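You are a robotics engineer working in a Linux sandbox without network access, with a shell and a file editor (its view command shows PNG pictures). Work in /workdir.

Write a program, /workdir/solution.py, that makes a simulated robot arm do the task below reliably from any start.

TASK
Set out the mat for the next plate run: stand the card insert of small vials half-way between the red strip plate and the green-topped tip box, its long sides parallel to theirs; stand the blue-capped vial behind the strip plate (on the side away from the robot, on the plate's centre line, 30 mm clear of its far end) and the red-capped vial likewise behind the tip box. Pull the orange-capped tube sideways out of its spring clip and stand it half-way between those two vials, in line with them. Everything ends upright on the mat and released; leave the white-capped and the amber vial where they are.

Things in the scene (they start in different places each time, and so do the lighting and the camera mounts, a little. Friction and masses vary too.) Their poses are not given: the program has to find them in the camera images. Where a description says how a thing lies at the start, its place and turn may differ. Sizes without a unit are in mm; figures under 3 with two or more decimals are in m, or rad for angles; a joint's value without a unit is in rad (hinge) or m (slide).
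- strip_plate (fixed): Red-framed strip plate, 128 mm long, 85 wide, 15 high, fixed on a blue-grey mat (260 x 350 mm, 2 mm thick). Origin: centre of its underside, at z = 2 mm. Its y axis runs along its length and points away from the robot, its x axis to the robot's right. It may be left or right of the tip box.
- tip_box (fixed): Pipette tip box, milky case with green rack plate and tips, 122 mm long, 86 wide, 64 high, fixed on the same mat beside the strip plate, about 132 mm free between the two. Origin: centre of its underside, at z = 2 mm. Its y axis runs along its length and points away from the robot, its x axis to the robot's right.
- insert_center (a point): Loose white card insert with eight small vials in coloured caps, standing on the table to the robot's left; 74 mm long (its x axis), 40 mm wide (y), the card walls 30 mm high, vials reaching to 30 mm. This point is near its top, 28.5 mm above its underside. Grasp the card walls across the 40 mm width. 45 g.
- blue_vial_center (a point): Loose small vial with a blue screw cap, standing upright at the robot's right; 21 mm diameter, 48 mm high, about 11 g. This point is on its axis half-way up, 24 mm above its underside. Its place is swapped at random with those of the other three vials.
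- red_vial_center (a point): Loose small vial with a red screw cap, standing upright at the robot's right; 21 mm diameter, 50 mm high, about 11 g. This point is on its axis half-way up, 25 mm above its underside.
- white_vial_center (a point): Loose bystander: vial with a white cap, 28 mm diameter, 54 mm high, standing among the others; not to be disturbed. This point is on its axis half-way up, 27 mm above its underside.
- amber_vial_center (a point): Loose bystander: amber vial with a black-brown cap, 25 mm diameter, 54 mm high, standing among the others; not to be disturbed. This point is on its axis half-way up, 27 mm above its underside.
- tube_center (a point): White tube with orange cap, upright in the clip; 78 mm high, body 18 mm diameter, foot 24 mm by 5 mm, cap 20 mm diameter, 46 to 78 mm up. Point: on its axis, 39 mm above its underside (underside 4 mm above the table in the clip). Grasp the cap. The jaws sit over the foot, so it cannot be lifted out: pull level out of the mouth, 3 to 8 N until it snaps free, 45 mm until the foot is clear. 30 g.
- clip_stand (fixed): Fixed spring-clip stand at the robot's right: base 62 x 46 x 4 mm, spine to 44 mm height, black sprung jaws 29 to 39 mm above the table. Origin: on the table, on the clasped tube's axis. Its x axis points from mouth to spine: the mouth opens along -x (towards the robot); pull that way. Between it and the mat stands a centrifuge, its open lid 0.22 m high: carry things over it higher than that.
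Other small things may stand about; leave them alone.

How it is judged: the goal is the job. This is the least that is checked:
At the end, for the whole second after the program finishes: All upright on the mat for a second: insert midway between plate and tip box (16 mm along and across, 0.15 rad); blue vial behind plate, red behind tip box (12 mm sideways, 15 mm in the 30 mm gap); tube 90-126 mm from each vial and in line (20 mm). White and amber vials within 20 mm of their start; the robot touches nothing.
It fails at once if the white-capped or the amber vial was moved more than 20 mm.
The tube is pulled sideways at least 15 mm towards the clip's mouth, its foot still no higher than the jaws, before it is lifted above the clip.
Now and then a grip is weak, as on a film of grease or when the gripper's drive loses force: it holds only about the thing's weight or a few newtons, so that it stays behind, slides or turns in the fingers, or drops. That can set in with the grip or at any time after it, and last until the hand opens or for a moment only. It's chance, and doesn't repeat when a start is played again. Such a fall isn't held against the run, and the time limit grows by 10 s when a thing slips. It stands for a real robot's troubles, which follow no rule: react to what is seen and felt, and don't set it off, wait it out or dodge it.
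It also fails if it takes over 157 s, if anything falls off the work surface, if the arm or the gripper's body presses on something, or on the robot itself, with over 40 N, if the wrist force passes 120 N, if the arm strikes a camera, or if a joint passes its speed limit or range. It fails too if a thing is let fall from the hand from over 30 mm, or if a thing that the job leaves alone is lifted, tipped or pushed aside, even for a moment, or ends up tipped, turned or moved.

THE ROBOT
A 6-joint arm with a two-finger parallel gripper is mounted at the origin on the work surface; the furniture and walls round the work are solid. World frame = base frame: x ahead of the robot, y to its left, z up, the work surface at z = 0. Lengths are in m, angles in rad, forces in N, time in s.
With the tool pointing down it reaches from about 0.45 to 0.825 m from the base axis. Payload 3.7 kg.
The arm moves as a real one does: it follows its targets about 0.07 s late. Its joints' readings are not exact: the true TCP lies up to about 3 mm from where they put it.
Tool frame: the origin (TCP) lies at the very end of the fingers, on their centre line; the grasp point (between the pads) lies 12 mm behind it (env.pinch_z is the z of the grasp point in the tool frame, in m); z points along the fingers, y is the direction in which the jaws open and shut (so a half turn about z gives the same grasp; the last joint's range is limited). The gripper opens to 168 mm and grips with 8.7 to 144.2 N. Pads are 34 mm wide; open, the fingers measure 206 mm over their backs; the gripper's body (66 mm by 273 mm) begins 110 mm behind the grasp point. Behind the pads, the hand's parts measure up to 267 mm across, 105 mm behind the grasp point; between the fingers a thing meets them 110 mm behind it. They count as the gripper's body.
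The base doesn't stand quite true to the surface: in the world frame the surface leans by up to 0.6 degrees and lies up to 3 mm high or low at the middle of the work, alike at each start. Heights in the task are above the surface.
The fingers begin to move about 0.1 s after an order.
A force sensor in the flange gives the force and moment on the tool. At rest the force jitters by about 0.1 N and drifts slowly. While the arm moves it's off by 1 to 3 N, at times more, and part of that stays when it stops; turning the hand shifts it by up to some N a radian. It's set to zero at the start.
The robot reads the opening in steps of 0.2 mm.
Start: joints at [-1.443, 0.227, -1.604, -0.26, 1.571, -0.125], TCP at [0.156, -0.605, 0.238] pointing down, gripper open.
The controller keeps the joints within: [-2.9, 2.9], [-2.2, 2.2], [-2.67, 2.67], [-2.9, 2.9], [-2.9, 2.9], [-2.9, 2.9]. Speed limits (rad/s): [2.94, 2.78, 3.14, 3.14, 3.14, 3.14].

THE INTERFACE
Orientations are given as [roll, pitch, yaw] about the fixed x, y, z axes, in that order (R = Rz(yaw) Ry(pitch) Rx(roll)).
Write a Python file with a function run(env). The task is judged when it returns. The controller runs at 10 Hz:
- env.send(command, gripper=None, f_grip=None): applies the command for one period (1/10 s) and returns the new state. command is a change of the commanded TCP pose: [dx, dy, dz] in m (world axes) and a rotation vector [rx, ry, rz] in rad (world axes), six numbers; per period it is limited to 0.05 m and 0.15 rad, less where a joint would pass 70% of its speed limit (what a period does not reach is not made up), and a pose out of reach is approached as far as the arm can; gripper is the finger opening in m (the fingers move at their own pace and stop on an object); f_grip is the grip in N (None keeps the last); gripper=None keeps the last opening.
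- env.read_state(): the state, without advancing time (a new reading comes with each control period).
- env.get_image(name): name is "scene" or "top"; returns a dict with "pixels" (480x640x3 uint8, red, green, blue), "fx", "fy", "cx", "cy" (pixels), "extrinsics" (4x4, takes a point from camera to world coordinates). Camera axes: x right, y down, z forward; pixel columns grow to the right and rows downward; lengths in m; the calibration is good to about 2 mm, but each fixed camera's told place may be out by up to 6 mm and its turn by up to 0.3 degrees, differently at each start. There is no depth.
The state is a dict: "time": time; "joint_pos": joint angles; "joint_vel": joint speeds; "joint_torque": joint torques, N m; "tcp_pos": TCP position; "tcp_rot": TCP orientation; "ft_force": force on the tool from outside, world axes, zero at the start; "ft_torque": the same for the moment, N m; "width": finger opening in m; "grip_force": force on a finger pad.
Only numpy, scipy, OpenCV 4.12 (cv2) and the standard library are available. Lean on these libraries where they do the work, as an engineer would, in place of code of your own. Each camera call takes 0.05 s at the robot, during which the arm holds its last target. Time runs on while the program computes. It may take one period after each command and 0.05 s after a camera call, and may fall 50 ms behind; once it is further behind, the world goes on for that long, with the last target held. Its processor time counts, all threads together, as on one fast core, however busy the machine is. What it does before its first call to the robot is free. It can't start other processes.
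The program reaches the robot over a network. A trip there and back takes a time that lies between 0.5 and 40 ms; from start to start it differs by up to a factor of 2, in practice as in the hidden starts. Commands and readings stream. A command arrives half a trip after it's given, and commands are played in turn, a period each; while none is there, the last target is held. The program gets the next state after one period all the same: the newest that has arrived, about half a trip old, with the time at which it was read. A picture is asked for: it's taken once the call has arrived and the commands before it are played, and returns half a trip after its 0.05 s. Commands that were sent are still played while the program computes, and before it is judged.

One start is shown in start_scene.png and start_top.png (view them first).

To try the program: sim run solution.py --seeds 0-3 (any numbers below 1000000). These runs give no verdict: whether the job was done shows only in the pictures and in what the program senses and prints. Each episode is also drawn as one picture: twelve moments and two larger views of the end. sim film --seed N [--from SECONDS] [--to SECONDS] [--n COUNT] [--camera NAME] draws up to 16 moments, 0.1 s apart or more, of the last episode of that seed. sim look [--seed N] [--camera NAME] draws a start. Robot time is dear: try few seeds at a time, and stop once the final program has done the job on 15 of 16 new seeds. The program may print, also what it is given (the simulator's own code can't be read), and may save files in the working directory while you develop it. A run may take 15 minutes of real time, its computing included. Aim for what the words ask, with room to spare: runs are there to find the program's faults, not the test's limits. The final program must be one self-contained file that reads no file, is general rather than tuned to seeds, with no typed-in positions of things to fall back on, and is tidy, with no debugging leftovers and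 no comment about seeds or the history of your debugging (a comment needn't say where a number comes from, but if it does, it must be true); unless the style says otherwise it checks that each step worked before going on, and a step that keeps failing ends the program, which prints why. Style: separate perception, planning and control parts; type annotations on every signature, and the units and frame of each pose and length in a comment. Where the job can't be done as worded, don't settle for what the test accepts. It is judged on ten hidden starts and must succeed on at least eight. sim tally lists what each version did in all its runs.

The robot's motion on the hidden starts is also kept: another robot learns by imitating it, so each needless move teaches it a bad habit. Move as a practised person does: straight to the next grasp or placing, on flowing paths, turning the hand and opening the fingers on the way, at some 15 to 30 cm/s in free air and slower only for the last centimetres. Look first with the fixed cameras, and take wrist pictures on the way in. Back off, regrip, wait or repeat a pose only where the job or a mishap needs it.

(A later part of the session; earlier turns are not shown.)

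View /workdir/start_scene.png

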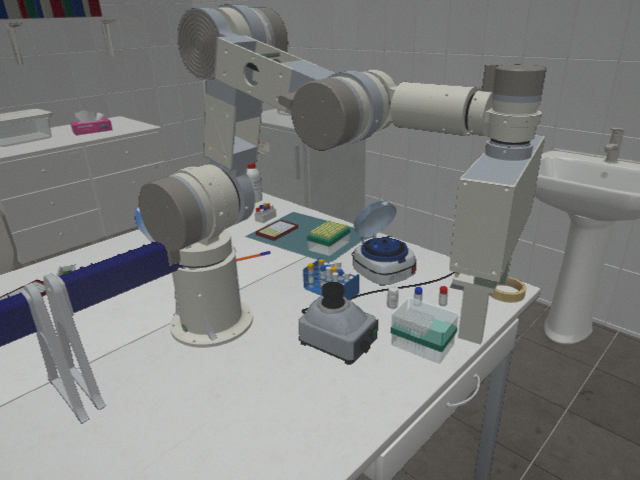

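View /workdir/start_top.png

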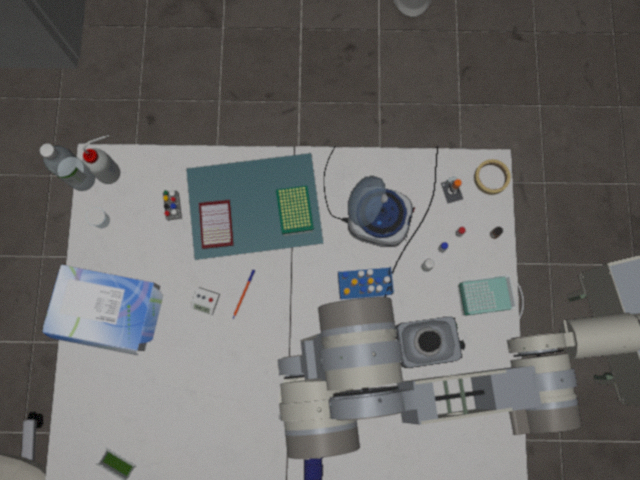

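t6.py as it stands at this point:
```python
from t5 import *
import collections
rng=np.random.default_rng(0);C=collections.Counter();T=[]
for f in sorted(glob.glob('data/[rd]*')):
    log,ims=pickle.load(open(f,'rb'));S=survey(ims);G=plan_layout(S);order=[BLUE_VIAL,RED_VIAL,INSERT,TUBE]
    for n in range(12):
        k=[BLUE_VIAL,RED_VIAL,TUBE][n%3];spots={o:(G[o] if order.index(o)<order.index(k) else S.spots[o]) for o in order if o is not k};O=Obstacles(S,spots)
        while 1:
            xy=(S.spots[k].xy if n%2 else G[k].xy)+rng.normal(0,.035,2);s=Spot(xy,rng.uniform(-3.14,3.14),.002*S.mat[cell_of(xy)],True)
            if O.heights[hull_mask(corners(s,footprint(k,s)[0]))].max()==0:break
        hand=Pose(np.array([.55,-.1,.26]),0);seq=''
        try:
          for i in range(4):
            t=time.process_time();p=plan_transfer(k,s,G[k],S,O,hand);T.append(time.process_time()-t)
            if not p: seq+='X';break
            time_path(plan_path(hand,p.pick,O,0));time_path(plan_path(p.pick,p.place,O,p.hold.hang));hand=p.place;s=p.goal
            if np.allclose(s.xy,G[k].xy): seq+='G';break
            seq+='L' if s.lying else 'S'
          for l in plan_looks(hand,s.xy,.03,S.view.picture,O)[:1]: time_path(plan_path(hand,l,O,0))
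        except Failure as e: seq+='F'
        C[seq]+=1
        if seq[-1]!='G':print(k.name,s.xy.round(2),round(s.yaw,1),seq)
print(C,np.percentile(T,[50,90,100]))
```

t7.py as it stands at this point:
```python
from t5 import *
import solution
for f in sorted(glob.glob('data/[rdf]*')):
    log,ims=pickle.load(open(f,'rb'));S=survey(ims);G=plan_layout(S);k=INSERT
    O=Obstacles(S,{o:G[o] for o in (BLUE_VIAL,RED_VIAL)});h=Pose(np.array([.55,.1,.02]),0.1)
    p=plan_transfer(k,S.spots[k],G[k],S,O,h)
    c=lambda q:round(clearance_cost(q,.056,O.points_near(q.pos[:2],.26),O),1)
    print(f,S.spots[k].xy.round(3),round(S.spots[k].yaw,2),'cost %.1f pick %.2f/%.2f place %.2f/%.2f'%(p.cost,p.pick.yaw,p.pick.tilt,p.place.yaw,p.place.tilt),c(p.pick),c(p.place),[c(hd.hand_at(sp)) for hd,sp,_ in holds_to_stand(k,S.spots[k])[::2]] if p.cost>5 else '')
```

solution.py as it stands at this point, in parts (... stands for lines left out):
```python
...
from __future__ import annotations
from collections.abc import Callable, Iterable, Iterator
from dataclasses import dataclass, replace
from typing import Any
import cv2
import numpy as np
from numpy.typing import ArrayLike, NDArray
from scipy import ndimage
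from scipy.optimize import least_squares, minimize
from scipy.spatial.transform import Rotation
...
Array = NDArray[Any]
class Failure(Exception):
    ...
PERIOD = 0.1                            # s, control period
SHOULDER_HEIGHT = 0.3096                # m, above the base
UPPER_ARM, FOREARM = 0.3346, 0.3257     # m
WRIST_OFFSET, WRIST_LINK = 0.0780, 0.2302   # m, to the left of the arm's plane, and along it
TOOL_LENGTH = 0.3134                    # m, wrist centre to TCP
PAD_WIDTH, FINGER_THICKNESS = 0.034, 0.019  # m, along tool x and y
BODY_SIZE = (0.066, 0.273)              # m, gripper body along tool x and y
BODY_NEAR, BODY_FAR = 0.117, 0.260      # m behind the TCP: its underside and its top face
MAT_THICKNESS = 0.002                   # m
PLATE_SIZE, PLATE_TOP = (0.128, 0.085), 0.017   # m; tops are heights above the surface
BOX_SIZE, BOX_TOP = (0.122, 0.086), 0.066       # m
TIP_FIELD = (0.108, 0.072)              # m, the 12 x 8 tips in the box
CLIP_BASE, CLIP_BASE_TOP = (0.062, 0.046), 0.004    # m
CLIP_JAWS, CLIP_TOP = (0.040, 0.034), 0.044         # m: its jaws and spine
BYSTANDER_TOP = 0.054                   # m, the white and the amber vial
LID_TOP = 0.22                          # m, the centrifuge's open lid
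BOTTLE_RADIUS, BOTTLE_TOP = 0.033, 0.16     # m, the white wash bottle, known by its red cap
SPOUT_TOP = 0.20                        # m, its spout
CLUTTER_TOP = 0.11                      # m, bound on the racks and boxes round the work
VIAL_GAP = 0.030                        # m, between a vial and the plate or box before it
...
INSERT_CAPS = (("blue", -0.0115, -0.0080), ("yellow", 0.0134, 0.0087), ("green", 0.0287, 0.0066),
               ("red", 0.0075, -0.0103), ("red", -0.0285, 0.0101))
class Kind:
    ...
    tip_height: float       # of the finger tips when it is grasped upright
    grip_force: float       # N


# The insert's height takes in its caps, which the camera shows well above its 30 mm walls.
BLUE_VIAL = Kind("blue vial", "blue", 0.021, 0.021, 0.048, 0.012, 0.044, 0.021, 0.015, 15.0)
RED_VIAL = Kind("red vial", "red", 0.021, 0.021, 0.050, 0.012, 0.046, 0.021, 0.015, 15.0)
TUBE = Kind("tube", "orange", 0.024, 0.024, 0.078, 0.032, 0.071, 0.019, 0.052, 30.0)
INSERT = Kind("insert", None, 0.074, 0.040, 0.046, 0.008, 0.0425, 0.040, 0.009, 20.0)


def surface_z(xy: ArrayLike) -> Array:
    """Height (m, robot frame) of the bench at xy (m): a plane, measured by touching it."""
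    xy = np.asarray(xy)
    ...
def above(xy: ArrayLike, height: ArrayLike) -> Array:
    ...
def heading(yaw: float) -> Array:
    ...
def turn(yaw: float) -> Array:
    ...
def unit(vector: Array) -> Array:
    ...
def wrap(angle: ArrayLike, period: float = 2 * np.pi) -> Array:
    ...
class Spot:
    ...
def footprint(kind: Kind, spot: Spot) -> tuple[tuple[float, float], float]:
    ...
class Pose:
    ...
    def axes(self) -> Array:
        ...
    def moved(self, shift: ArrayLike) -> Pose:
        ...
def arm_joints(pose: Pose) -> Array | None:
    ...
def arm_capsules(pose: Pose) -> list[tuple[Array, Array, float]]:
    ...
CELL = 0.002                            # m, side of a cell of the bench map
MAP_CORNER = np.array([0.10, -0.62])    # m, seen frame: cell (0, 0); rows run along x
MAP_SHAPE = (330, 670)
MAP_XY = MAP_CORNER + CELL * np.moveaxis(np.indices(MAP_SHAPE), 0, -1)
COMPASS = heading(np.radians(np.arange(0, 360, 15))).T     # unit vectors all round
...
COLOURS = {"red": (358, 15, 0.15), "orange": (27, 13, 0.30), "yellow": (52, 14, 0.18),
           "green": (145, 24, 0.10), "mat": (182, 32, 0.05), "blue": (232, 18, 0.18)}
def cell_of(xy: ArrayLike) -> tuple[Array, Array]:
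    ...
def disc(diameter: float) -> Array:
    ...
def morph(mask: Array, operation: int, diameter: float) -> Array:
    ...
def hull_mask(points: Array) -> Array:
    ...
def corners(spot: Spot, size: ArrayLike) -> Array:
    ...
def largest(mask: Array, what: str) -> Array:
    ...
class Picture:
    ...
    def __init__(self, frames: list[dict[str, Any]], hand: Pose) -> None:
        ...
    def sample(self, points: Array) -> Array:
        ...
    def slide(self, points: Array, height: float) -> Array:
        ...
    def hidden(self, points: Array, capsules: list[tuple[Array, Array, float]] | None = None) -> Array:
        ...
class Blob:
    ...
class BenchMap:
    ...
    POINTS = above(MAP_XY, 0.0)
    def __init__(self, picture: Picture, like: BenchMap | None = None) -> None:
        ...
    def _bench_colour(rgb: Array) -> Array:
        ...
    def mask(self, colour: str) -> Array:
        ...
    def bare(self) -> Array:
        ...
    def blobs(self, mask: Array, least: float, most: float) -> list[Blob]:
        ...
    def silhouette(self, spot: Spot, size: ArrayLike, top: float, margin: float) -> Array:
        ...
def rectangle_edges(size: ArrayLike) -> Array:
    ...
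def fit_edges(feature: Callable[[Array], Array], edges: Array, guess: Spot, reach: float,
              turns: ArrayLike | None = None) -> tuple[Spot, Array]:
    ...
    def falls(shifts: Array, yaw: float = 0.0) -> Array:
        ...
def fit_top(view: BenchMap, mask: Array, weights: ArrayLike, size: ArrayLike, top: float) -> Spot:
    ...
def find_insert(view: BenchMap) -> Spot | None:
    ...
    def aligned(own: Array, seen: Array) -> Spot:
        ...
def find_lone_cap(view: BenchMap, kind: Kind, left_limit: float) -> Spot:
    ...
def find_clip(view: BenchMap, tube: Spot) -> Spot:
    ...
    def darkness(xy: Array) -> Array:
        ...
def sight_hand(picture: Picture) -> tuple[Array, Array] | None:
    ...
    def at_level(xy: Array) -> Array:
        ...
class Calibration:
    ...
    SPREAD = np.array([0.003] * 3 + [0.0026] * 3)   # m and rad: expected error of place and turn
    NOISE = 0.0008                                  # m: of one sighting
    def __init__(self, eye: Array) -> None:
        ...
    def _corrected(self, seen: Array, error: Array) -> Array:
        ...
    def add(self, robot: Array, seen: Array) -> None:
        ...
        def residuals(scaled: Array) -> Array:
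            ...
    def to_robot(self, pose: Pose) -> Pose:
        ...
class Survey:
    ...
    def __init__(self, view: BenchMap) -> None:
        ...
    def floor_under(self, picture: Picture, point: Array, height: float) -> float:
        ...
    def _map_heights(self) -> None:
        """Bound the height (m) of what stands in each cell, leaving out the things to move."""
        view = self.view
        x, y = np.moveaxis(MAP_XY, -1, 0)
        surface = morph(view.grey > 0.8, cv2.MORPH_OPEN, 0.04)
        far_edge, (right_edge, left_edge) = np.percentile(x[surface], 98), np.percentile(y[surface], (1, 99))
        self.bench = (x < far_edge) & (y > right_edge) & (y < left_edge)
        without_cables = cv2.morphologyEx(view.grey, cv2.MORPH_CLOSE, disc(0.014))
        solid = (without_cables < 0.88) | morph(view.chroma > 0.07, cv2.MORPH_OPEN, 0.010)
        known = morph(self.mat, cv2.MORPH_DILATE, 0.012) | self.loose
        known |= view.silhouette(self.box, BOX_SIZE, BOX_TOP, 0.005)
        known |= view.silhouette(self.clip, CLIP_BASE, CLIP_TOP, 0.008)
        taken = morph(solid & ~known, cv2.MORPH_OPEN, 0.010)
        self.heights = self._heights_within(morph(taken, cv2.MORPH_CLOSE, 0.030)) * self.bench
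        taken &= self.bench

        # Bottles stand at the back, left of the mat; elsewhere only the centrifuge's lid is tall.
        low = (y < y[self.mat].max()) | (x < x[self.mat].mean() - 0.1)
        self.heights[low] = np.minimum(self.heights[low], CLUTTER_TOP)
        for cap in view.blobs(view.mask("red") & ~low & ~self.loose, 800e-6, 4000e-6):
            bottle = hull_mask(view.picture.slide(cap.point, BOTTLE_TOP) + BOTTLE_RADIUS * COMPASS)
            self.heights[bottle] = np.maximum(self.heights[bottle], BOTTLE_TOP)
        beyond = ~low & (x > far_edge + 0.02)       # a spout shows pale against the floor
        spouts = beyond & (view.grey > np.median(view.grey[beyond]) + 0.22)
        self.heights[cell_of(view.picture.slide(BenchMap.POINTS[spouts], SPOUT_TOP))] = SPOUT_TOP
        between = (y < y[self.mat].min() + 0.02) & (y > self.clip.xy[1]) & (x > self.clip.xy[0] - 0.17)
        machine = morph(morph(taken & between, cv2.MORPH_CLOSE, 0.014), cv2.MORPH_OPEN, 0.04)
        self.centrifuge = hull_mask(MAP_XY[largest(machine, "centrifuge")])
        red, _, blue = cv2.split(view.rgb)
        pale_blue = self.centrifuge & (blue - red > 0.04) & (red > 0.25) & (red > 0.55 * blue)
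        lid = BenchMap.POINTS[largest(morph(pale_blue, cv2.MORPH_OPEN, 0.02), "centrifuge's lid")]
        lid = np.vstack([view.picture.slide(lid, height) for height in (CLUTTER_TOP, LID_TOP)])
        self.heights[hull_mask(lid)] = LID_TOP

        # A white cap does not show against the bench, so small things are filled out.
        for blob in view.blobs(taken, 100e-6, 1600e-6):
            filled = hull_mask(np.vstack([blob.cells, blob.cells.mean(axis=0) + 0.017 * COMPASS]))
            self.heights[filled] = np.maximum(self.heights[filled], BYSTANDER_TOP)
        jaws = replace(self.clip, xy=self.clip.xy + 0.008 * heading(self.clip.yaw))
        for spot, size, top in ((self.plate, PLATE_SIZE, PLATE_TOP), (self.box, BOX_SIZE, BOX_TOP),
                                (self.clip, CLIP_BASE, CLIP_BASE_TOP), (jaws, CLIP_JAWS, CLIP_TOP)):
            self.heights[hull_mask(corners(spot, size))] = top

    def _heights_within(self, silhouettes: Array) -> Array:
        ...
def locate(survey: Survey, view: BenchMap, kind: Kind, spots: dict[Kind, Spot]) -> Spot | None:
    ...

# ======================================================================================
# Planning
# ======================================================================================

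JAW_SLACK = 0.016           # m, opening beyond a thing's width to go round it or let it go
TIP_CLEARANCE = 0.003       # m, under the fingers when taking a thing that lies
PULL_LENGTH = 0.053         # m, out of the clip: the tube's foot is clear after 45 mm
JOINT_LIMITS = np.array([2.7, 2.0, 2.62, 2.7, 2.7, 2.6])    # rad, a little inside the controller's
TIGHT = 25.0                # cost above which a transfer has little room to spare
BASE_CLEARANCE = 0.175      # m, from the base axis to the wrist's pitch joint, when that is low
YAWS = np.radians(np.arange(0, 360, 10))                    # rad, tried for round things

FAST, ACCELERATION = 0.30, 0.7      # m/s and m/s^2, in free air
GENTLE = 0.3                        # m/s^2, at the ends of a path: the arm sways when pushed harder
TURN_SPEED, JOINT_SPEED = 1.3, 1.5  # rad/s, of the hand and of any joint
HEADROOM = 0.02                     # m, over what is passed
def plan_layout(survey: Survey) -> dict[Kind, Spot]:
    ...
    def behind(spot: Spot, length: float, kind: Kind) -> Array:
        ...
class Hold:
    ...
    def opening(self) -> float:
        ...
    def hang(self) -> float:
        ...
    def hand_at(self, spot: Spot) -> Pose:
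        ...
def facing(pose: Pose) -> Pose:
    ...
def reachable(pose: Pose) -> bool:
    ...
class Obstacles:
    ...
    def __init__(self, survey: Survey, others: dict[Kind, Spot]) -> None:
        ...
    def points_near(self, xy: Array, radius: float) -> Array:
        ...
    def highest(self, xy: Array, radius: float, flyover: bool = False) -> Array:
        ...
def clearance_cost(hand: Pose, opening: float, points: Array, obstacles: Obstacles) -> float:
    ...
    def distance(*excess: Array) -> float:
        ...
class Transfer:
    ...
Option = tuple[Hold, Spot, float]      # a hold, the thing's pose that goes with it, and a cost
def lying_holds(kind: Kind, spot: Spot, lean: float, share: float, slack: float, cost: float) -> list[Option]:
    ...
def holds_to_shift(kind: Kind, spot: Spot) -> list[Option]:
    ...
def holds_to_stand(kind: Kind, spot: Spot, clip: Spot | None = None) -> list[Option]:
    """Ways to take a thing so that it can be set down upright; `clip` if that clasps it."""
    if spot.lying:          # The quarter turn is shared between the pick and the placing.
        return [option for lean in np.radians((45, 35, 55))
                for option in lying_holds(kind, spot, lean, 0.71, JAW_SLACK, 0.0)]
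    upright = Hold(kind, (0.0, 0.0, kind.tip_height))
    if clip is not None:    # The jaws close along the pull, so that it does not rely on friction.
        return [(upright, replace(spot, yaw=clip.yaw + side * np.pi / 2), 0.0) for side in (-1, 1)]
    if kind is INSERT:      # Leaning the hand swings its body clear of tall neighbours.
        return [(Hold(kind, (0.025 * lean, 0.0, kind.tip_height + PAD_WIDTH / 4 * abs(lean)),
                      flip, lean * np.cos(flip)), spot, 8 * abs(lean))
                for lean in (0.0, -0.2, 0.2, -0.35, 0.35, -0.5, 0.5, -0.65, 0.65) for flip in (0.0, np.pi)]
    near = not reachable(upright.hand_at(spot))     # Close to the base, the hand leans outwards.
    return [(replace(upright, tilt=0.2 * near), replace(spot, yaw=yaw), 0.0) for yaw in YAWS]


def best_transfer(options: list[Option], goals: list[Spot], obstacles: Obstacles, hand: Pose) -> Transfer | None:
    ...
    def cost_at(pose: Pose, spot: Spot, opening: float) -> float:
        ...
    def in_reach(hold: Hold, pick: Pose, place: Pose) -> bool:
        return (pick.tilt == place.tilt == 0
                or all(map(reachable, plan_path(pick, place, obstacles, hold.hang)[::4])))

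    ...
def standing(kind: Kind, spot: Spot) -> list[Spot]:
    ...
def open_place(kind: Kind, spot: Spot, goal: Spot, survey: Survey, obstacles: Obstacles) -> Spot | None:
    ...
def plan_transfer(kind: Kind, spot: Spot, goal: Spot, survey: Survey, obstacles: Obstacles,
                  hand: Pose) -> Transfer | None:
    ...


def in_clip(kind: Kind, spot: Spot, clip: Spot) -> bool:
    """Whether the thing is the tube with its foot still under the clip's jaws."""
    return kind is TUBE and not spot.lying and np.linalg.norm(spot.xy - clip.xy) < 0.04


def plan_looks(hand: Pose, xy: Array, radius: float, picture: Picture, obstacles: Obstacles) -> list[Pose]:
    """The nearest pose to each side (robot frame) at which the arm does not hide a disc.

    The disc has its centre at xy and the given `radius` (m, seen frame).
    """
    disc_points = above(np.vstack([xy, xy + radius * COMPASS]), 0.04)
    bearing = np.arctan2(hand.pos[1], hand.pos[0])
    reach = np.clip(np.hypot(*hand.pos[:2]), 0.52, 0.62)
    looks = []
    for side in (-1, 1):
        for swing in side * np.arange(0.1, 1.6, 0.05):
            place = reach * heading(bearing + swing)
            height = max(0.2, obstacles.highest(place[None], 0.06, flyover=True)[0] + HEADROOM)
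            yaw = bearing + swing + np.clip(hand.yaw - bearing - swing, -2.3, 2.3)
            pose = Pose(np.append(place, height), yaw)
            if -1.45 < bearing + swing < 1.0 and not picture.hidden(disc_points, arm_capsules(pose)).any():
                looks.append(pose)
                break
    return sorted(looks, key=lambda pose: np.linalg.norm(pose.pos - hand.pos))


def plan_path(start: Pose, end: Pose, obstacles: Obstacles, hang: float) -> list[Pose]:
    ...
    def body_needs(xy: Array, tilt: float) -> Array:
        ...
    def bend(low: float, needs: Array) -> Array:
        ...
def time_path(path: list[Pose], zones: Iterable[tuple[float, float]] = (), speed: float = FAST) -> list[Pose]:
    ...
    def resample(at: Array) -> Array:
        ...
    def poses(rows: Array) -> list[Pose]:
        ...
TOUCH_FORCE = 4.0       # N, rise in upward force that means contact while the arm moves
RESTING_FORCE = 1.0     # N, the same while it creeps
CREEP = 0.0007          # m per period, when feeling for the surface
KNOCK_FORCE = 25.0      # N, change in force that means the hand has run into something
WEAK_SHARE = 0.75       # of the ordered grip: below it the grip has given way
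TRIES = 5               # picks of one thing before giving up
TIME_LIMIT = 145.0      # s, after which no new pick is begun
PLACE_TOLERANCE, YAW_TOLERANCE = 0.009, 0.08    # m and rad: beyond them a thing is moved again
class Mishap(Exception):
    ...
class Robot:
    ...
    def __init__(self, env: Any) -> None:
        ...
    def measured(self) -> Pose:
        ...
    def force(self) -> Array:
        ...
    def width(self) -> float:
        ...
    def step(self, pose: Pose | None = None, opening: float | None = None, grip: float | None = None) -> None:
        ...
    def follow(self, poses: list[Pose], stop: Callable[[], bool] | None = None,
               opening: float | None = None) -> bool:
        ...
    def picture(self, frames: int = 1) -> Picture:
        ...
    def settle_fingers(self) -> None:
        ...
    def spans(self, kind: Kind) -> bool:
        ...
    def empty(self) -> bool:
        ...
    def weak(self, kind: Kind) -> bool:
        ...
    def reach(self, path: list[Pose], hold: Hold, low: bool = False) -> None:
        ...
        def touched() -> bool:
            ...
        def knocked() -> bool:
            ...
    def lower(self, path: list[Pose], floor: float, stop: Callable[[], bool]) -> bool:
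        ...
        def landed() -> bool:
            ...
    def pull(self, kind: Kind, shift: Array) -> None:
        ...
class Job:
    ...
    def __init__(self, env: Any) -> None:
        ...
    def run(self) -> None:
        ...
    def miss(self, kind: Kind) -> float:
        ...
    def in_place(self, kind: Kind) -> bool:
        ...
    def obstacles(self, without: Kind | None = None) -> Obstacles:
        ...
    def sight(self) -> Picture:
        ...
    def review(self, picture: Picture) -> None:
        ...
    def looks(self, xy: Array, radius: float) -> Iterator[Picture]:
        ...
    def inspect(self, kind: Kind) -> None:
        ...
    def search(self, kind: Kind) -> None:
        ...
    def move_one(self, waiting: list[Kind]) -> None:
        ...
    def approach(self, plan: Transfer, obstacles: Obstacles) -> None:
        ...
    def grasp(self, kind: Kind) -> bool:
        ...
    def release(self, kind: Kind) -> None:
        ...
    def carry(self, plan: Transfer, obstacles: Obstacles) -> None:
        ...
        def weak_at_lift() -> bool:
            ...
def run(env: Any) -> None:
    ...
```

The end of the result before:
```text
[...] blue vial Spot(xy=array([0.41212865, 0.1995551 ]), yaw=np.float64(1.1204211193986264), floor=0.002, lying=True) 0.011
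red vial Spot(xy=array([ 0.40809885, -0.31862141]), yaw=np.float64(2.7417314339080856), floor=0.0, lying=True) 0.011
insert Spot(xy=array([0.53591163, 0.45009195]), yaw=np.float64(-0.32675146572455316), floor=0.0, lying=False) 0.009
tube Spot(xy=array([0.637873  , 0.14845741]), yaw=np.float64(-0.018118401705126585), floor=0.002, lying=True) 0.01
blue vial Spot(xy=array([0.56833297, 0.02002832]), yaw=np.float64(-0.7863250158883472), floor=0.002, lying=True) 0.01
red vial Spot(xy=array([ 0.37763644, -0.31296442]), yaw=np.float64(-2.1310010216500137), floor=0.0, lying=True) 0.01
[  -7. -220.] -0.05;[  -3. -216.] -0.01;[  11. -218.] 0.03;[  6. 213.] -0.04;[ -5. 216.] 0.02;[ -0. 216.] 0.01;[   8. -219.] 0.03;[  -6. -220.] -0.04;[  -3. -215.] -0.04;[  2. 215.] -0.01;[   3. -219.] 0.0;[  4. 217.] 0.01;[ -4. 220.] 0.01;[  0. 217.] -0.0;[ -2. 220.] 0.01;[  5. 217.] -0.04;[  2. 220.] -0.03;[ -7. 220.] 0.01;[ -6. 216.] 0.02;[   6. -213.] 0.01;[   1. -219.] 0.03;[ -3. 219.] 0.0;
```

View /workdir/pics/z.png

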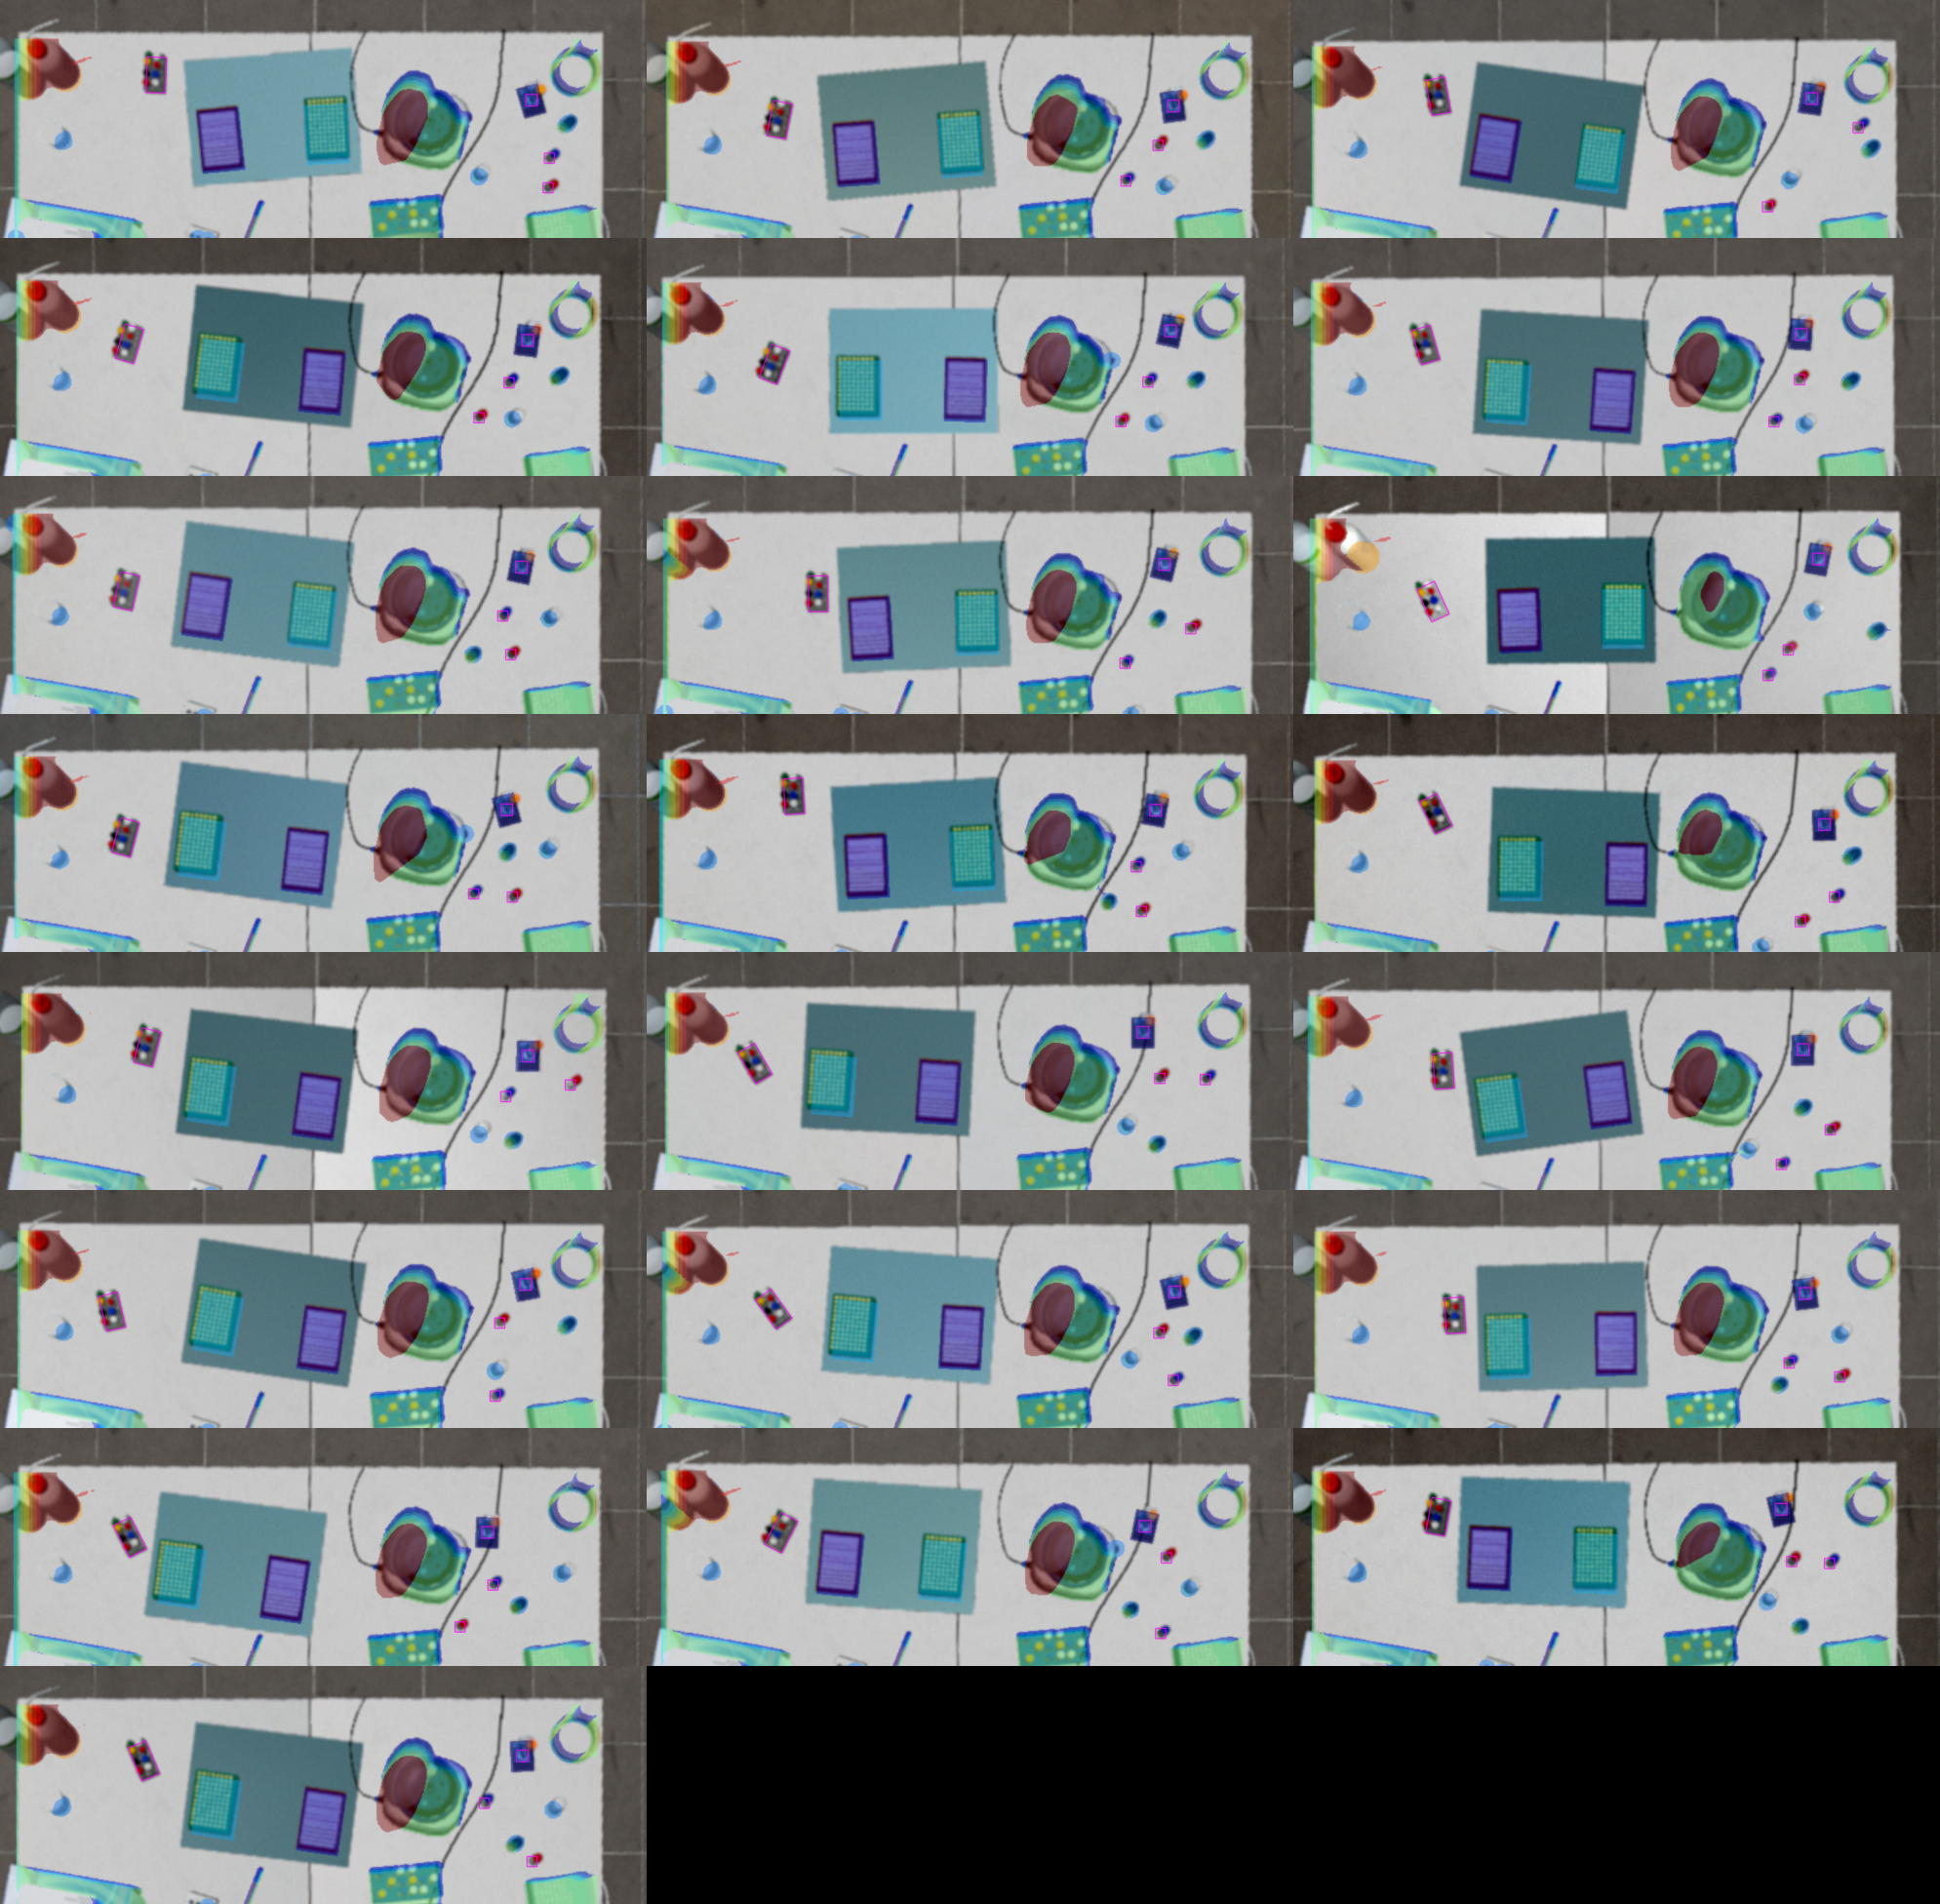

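```bash
cd /workdir; export OMP_NUM_THREADS=1; python3 - <<'E'
s=open('solution.py').read()
def rep(a,b):
    global s
    assert a in s,a
    s=s.replace(a,b)
a=s.index("        red, _, blue = cv2.split(view.rgb)\n        pale");b=s.index("        lid = np.vstack(")
s=s[:a]+'''        middle = MAP_XY[self.centrifuge].mean(axis=0)       # The lid stands over the half by the mat.
        lid = BenchMap.POINTS[self.centrifuge & (x > middle[0] - 0.04) & (y > middle[1] - 0.015)]
'''+s[b:]
rep('''        return (pick.tilt == place.tilt == 0
                or all(map(reachable, plan_path(pick, place, obstacles, hold.hang)[::4])))
''','''        if pick.tilt == place.tilt == 0:
            return True
        path = plan_path(hand, pick, obstacles, 0.0) + plan_path(pick, place, obstacles, hold.hang)
        return all(map(reachable, path[4::4]))
''')
rep('''        return [(Hold(kind, (0.025''','''        return [(Hold(kind, (0.025''')
open('solution.py','w').write(s)
E
python3 t8.py; python3 t6.py | tail -1; python3 t7.py | cut -c1-100 | awk '/cost (1[0-9]|[2-9][0-9])\./'; awk 'length>115{print FNR": "$0}' solution.py; sed -n '/^class Mishap/,$p' solution.py
```

```text
[0.575 0.388] -0.09 (18, np.float64(0.5))
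[0.575 0.448] -0.16 (23, np.float64(0.5))
Counter({'ok': 56, 'tight': 2})
Counter({'LG': 106, 'G': 42, 'X': 18, 'SG': 2}) [0.10186554 0.16705346 0.3125907 ]
data/f83994.pkl [0.589 0.414] 0.05 cost 10.3 pick 0.05/0.00 place 0.04/0.00 10.3 0.0 [10.3, 9.1, inf
data/f89760.pkl [0.561 0.414] -0.25 cost 12.6 pick 2.90/0.50 place -0.13/0.50 3.7 0.0 [inf, inf, inf
data/r88274.pkl [0.575 0.418] -0.18 cost 15.1 pick -0.18/0.50 place -0.03/0.50 10.7 0.0 [inf, inf, i
812:     shapes = [(0.0, share) for share in (0.5, 0.3, 0.7, 0.1, 0.9)] + [(lean, 0.5) for lean in (-0.6, -0.3, 0.3, 0.6)]
1268:             plan = plan_transfer(kind, self.spots[kind], self.goals[kind], self.survey, obstacles, self.robot.target)
1291:                 robot.reach(plan_path(robot.target, replace(hover, yaw=hover.yaw + extra_turn), obstacles, 0.0), hold)
class Mishap(Exception):
    """A step went wrong with nothing left in the hand; the thing has to be looked for."""


class Robot:
    """The arm, the gripper and the top camera.  Poses are in the robot frame."""

    def __init__(self, env: Any) -> None:
        self.env = env
        self.state = env.read_state()
        self.target = self.measured()

    def measured(self) -> Pose:
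        """The hand's pose as the arm reads it."""
        axes = Rotation.from_euler("xyz", self.state["tcp_rot"]).as_matrix()
        yaw, tilt = np.arctan2(axes[0, 1], -axes[1, 1]), np.arctan2(-axes[2, 0], -axes[2, 2])
        return facing(Pose(np.array(self.state["tcp_pos"]), yaw, tilt))

    @property
    def force(self) -> Array:
        """Force on the tool (N, base axes)."""
        return np.array(self.state["ft_force"])

    @property
    def width(self) -> float:
        """Finger opening (m)."""
        return float(self.state["width"])

    def step(self, pose: Pose | None = None, opening: float | None = None, grip: float | None = None) -> None:
        """For one period, aim at `pose`, `opening` (m) and `grip` (N); None keeps the last."""
        pose = pose or self.target
        spin = Rotation.from_matrix(pose.axes @ self.target.axes.T).as_rotvec()
        self.state = self.env.send(np.concatenate([pose.pos - self.target.pos, spin]), opening, grip)
        self.target = pose

    def follow(self, poses: list[Pose], stop: Callable[[], bool] | None = None,
               opening: float | None = None) -> bool:
        """Run through `poses`; False if it braked because `stop` said so.

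        The fingers go to `opening` (m) once they are above the thing they have left.
        """
        clear = min(self.target.pos[2] + 0.05, max(pose.pos[2] for pose in poses))
        for index, pose in enumerate(poses):
            stride = np.linalg.norm(pose.pos - self.target.pos)
            risen = pose.pos[2] >= clear or pose.pos[2] > CLUTTER_TOP
            self.step(pose, opening if risen else None)
            if stop is not None and stop():
                if stride > 0.013 and index + 1 < len(poses):
                    ahead = poses[index + 1].pos - pose.pos
                    for share in (0.6, 0.3):
                        self.step(self.target.moved(share * ahead))
                return False
        return True

    def picture(self, frames: int = 1) -> Picture:
        """A picture from the top camera, with the hand's pose that goes with it."""
        images = [self.env.get_image("top") for _ in range(frames)]
        self.state = self.env.read_state()
        return Picture(images, self.measured())

    def settle_fingers(self) -> None:
        """Wait until the fingers, ordered at least a period ago, have stopped."""
        for _ in range(15):
            before = self.width
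            self.step()
            if abs(self.width - before) < 0.0012:
                return

    def spans(self, kind: Kind) -> bool:
        """Whether the fingers are as far apart as the thing is wide."""
        return abs(self.width - kind.grip_width) < 0.005

    def empty(self) -> bool:
        """Whether the fingers have closed past where any part of a thing would stop them."""
        return self.width < 0.007

    def weak(self, kind: Kind) -> bool:
        """Whether the pads press much less than the thing's grip."""
        return self.state["grip_force"] < WEAK_SHARE * kind.grip_force

    def reach(self, path: list[Pose], hold: Hold, low: bool = False) -> None:
        """Bring the open fingers along `path`; `low` if they end just above the bench."""
        rest, end = self.force, path[-1].pos

        def touched() -> bool:
            return low and self.target.pos[2] < end[2] + 0.006 and self.force[2] - rest[2] > TOUCH_FORCE

        def knocked() -> bool:
            return np.linalg.norm(self.force - rest) > KNOCK_FORCE

        zones = [(0.04, 0.05), (0.006, 0.008)] if low else [(0.04, 0.12)]
        if not self.follow(time_path(path, zones), lambda: touched() or knocked(), hold.opening):
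            if not touched():
                raise Mishap(f"the hand met something on its way to the {hold.kind.name}")
            self.step(self.target.moved([0, 0, 0.002]))

    def lower(self, path: list[Pose], floor: float, stop: Callable[[], bool]) -> bool:
        """Carry a thing along `path` until it meets the surface; False if `stop` came first.

        The surface is `floor` (m) above the bench.  The last centimetres are felt through,
        as the thing may have slid down in the fingers.
        """
        rest, end = self.force[2], path[-1].pos

        def landed() -> bool:
            return np.linalg.norm(self.target.pos - end) < 0.035 and self.force[2] - rest > TOUCH_FORCE

        if not self.follow(time_path(path, [(0.035, 0.07), (0.005, 0.025)]), lambda: landed() or stop()):
            return landed()
        rest = max(rest, self.force[2])
        under_fingers = end[2] - PAD_WIDTH / 2 * abs(np.sin(self.target.tilt)) - surface_z(end) - floor
        for _ in range(int(min(0.005, under_fingers - 0.001) / CREEP)):
            self.step(self.target.moved([0, 0, -CREEP]))
            if self.force[2] - rest > RESTING_FORCE:
                break
        return not self.empty()

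    def pull(self, kind: Kind, shift: Array) -> None:
        """Draw the held thing level by `shift` (m, base xy)."""
        rest = self.force
        poses = time_path([self.target, self.target.moved([*shift, 0.001])], speed=0.07)
        if not self.follow(poses, lambda: not self.spans(kind) or np.linalg.norm(self.force - rest) > KNOCK_FORCE):
            self.step(opening=max(self.width, kind.grip_width) + JAW_SLACK)
            self.settle_fingers()
            raise Mishap(f"the {kind.name} did not come out of the clip")


class Job:
    """Carries the task out, one thing after another, and checks each step."""

    def __init__(self, env: Any) -> None:
        self.robot = Robot(env)
        self.survey = Survey(BenchMap(self.robot.picture(frames=2)))
        self.calibration = Calibration(self.survey.view.picture.eye)
        self.goals = plan_layout(self.survey)
        self.spots = dict(self.survey.spots)        # seen frame: where each thing is taken to be
        self.unchecked: set[Kind] = set()           # not seen since it was last handled
        self.missing: set[Kind] = set()             # not where it was taken to be
        vials = sorted((BLUE_VIAL, RED_VIAL), key=lambda kind: self.spots[kind].xy[1])
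        self.tries = dict.fromkeys((*vials, INSERT, TUBE), 0)      # in the order of work

    def run(self) -> None:
        """Work until every thing has been seen in its place."""
        while True:
            waiting = [kind for kind in self.tries if not self.in_place(kind)]
            if self.missing:
                self.search(next(kind for kind in self.tries if kind in self.missing))
            elif waiting:
                self.move_one(waiting)
            elif self.unchecked:
                self.inspect(next(kind for kind in self.tries if kind in self.unchecked))
            else:
                return

    def miss(self, kind: Kind) -> float:
        """How far (m) a thing is taken to be from its goal."""
        return float(np.linalg.norm(self.spots[kind].xy - self.goals[kind].xy))

    def in_place(self, kind: Kind) -> bool:
        """Whether a thing is taken to stand at its goal."""
        spot, goal = self.spots[kind], self.goals[kind]
        turned = kind is INSERT and abs(wrap(spot.yaw - goal.yaw, np.pi)) > YAW_TOLERANCE
        return not spot.lying and not turned and self.miss(kind) < PLACE_TOLERANCE

    def obstacles(self, without: Kind | None = None) -> Obstacles:
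        """Everything on the bench, `without` the thing being handled."""
        return Obstacles(self.survey, {kind: spot for kind, spot in self.spots.items() if kind is not without})

    # ---- looking ----

    def sight(self) -> Picture:
        """Take a picture with the arm at rest, and refine the calibration with it."""
        picture = self.robot.picture()
        sighting = sight_hand(picture)
        if sighting is not None:
            self.calibration.add(*sighting)
        return picture

    def review(self, picture: Picture) -> None:
        """Check those of the unchecked things that `picture` shows."""
        shown = [kind for kind in self.unchecked if not picture.hidden(
            above(self.spots[kind].xy + (kind.length / 2 + 0.006) * COMPASS, kind.cap_height)).any()]
        view = BenchMap(picture, self.survey.view) if shown else None
        for kind in shown:
            self.unchecked.remove(kind)
            spot, expected = locate(self.survey, view, kind, self.spots), self.spots[kind]
            if spot and spot.lying == expected.lying and np.linalg.norm(spot.xy - expected.xy) < 0.015:
                self.spots[kind] = spot
            else:
                self.missing.add(kind)

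    def looks(self, xy: Array, radius: float) -> Iterator[Picture]:
        """Pictures of a disc at xy with `radius` (m, seen frame): from one side, then the other."""
        robot, obstacles = self.robot, self.obstacles()
        camera = self.survey.view.picture
        if not camera.hidden(above(xy + radius * COMPASS, 0.04), arm_capsules(robot.target)).any():
            yield robot.picture(frames=2)
        for pose in plan_looks(robot.target, xy, radius, camera, obstacles):
            robot.follow(time_path(plan_path(robot.target, pose, obstacles, 0.0)))
            yield robot.picture(frames=2)

    def inspect(self, kind: Kind) -> None:
        """Draw the arm aside and check a thing that no picture has shown yet."""
        for picture in self.looks(self.spots[kind].xy, kind.length / 2 + 0.012):
            self.review(picture)
            if kind not in self.unchecked:
                return
        raise Failure(f"the arm hides the {kind.name} from every side")

    def search(self, kind: Kind) -> None:
        """Find a thing after a mishap, and check what it may have knocked."""
        for picture in self.looks(self.spots[kind].xy, 0.11):
            spot = locate(self.survey, BenchMap(picture, self.survey.view), kind, self.spots)
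            if spot is not None and not picture.hidden(above(spot.xy + kind.height * COMPASS, 0.0)).any():
                near = [other for other, at in self.spots.items() if np.linalg.norm(at.xy - spot.xy) < 0.16]
                self.spots[kind] = spot
                self.unchecked = self.unchecked.union(near) - self.missing
                self.missing.remove(kind)
                self.review(picture)
                return
        raise Failure(f"the {kind.name} is nowhere to be seen" + (" upright" if kind is INSERT else ""))

    # ---- handling ----

    def move_one(self, waiting: list[Kind]) -> None:
        """Pick and place the first of the waiting things for which there is room."""
        for kind in waiting:
            if self.tries[kind] >= TRIES or self.robot.state["time"] > TIME_LIMIT:
                raise Failure(f"the {kind.name} is not in place after {self.tries[kind]} tries "
                              f"and {self.robot.state['time']:.0f} s")
            obstacles = self.obstacles(without=kind)
            plan = plan_transfer(kind, self.spots[kind], self.goals[kind], self.survey, obstacles, self.robot.target)
            if plan is not None:
                break
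        else:
            raise Failure(f"there is no room for the hand to move the {waiting[0].name}")
        self.tries[kind] += 1
        self.unchecked.discard(kind)
        try:
            self.approach(plan, obstacles)
            if self.grasp(kind):
                self.carry(plan, obstacles)
        except Mishap as mishap:
            print(f"{self.robot.state['time']:.1f} s: {mishap}")
            self.missing.add(kind)

    def approach(self, plan: Transfer, obstacles: Obstacles) -> None:
        """Bring the fingers round the thing; the first time, sight the hand on the way down."""
        robot, hold = self.robot, plan.hold
        if self.calibration.sightings:
            path = plan_path(robot.target, self.calibration.to_robot(plan.pick), obstacles, 0.0)
        else:
            hover = plan.pick.moved([0, 0, 0.07])
            for extra_turn in (0.0, 0.5, -0.5):
                robot.reach(plan_path(robot.target, replace(hover, yaw=hover.yaw + extra_turn), obstacles, 0.0), hold)
                robot.step()
                self.sight()
                if self.calibration.sightings:
                    break
            else:
                raise Failure("the top camera does not show the gripper, so it cannot be calibrated")
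            pick = self.calibration.to_robot(plan.pick)
            path = [robot.target, pick.moved([0, 0, 0.045]), pick]
        robot.reach(path, hold, low=self.spots[hold.kind].lying)

    def grasp(self, kind: Kind) -> bool:
        """Close on the thing, checking earlier placings meanwhile; False if one has gone astray."""
        robot = self.robot
        robot.step(opening=0.0, grip=kind.grip_force)
        self.review(self.sight())
        robot.settle_fingers()
        gripped = robot.spans(kind)
        if self.missing or not gripped:
            self.release(kind)
        if not gripped:
            raise Mishap(f"the fingers did not close squarely on the {kind.name}")
        return not self.missing

    def release(self, kind: Kind) -> None:
        """Open the fingers clear of the thing."""
        self.robot.step(opening=max(self.robot.width, kind.grip_width) + JAW_SLACK)
        self.sight()
        self.robot.settle_fingers()

    def carry(self, plan: Transfer, obstacles: Obstacles) -> None:
        """Take the held thing to its goal and let go; a grip that gives way early is renewed."""
        robot, kind = self.robot, plan.hold.kind
        start, clip = self.spots[kind], self.survey.clip
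        ground = robot.target       # robot frame: where the hand can set the thing down again
        if in_clip(kind, start, clip):
            free = Spot(clip.xy - PULL_LENGTH * heading(clip.yaw))
            robot.pull(kind, free.xy - start.xy)
            ground = replace(ground, pos=np.append(robot.target.pos[:2], ground.pos[2] - start.floor))
            start = self.spots[kind] = free

        def weak_at_lift() -> bool:
            return robot.weak(kind) and np.linalg.norm(robot.target.pos[:2] - ground.pos[:2]) < 0.002

        for may_regrip in (True, True, False):
            path = plan_path(robot.target, self.calibration.to_robot(plan.place), obstacles, plan.hold.hang)
            if robot.lower(path, plan.goal.floor, lambda: robot.empty() or (may_regrip and weak_at_lift())):
                break
            if not robot.empty():
                print(f"{robot.state['time']:.1f} s: the grip on the {kind.name} is weak; renewing it")
                robot.lower([robot.target, ground], start.floor, robot.empty)
            if robot.empty():
                self.spots[kind] = replace(start, xy=robot.target.pos[:2])
                raise Mishap(f"the {kind.name} slipped out of the fingers")
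            self.release(kind)
            robot.step(ground)
            if not self.grasp(kind):
                return
        self.release(kind)
        self.spots[kind] = plan.goal
        self.unchecked.add(kind)


def run(env: Any) -> None:
    """Do the job, or print why it could not be done."""
    try:
        job = Job(env)
        job.run()
    except Failure as failure:
        print(f"Stopped: {failure}.")
    else:
        print("Done.  Seen upright, off its mark by:",
              ", ".join(f"{kind.name} {1000 * job.miss(kind):.0f} mm" for kind in job.goals))
```

```bash
cd /workdir; python3 - <<'E'
s=open('solution.py').read()
def rep(a,b):
    global s
    assert a in s,a
    s=s.replace(a,b)
rep("0.019, 0.052, 30.0","0.019, 0.056, 30.0")
rep("PULL_LENGTH = 0.053         # m, out of the clip: the tube's foot is clear after 45 mm\n","PULL_LENGTHS = (0.053, 0.050, 0.047)    # m, out of the clip: the tube's foot is clear after 45 mm\n")
rep("def plan_looks(",'''def plan_pull(clip: Spot, obstacles: Obstacles) -> Spot:
    """Where the pull out of the clip ends (seen frame): short of anything that stands before it."""
    ends = clip.xy - np.outer(PULL_LENGTHS, heading(clip.yaw))
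    free = obstacles.highest(ends, TUBE.width / 2 + 0.005) < 2 * CLIP_BASE_TOP
    return Spot(ends[free.argmax() if free.any() else -1])


def plan_looks(''')
rep("free = Spot(clip.xy - PULL_LENGTH * heading(clip.yaw))","free = plan_pull(clip, obstacles)")
rep("0.1, 0.9)] + [(lean","0.1, 0.9)]\n    shapes += [(lean")
rep("self.goals[kind], self.survey, obstacles, self.robot.target)","self.goals[kind],\n                                 self.survey, obstacles, self.robot.target)")
rep("                robot.reach(plan_path(robot.target, replace(hover, yaw=hover.yaw + extra_turn), obstacles, 0.0), hold)","                pose = replace(hover, yaw=hover.yaw + extra_turn)\n                robot.reach(plan_path(robot.target, pose, obstacles, 0.0), hold)")
rep("rest, end = self.force, path[-1].pos\n","rest, end = self.force, path[-1].pos        # N and m\n")
rep("rest, end = self.force[2], path[-1].pos\n","rest, end = self.force[2], path[-1].pos     # N and m\n")
open('solution.py','w').write(s)
E
sim run solution.py --seeds 100-107
```

```text
seed 100: ran (41.63 s, 0.26 s of it while the program computed)
  peaks (forces smoothed over 0.04 s; joint_speed as a share of its limit): {'wrist_N': 15.19, 'joint_speed': 0.34}
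  printed:
    14.1 s: the grip on the red vial is weak; renewing it
    Done.  Seen upright, off its mark by: blue vial 2 mm, red vial 1 mm, insert 2 mm, tube 2 mm
seed 101: ran (39.49 s, 0.12 s of it while the program computed)
  peaks (forces smoothed over 0.04 s; joint_speed as a share of its limit): {'wrist_N': 13.35, 'joint_speed': 0.47}
  printed:
    Done.  Seen upright, off its mark by: blue vial 1 mm, red vial 1 mm, insert 3 mm, tube 1 mm
seed 102: ran (41.86 s, 0.28 s of it while the program computed)
  peaks (forces smoothed over 0.04 s; joint_speed as a share of its limit): {'wrist_N': 14.88, 'joint_speed': 0.39}
  printed:
    4.6 s: the grip on the red vial is weak; renewing it
    Done.  Seen upright, off its mark by: blue vial 1 mm, red vial 2 mm, insert 3 mm, tube 1 mm
seed 103: ran (44.0 s, 0.12 s of it while the program computed)
  peaks (forces smoothed over 0.04 s; joint_speed as a share of its limit): {'wrist_N': 14.74, 'joint_speed': 0.39}
  printed:
    24.1 s: the grip on the insert is weak; renewing it
    Done.  Seen upright, off its mark by: blue vial 3 mm, red vial 1 mm, insert 7 mm, tube 1 mm
seed 104: ran (42.72 s, 0.25 s of it while the program computed)
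  peaks (forces smoothed over 0.04 s; joint_speed as a share of its limit): {'wrist_N': 14.32, 'joint_speed': 0.39}
  printed:
    Done.  Seen upright, off its mark by: blue vial 3 mm, red vial 1 mm, insert 6 mm, tube 1 mm
seed 105: ran (40.79 s, 0.12 s of it while the program computed)
  peaks (forces smoothed over 0.04 s; joint_speed as a share of its limit): {'wrist_N': 10.4, 'joint_speed': 0.56}
  printed:
    Done.  Seen upright, off its mark by: blue vial 1 mm, red vial 1 mm, insert 3 mm, tube 0 mm
seed 106: ran (37.31 s, 0.23 s of it while the program computed)
  peaks (forces smoothed over 0.04 s; joint_speed as a share of its limit): {'wrist_N': 14.84, 'joint_speed': 0.36}
  printed:
    Done.  Seen upright, off its mark by: blue vial 0 mm, red vial 0 mm, insert 2 mm, tube 1 mm
seed 107: ran (38.76 s, 0.29 s of it while the program computed)
  peaks (forces smoothed over 0.04 s; joint_speed as a share of its limit): {'wrist_N': 14.72, 'joint_speed': 0.47}
  printed:
    Done.  Seen upright, off its mark by: blue vial 1 mm, red vial 1 mm, insert 4 mm, tube 0 mm
seed 100 drawn, picture: /workdir/pics/film_51_100.png
seed 101 drawn, picture: /workdir/pics/film_51_101.png
seed 102 drawn, picture: /workdir/pics/film_51_102.png
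seed 103 drawn, picture: /workdir/pics/film_51_103.png
seed 104 drawn, picture: /workdir/pics/film_51_104.png
seed 105 drawn, picture: /workdir/pics/film_51_105.png
seed 106 drawn, picture: /workdir/pics/film_51_106.png
seed 107 drawn, picture: /workdir/pics/film_51_107.png
8 run
```

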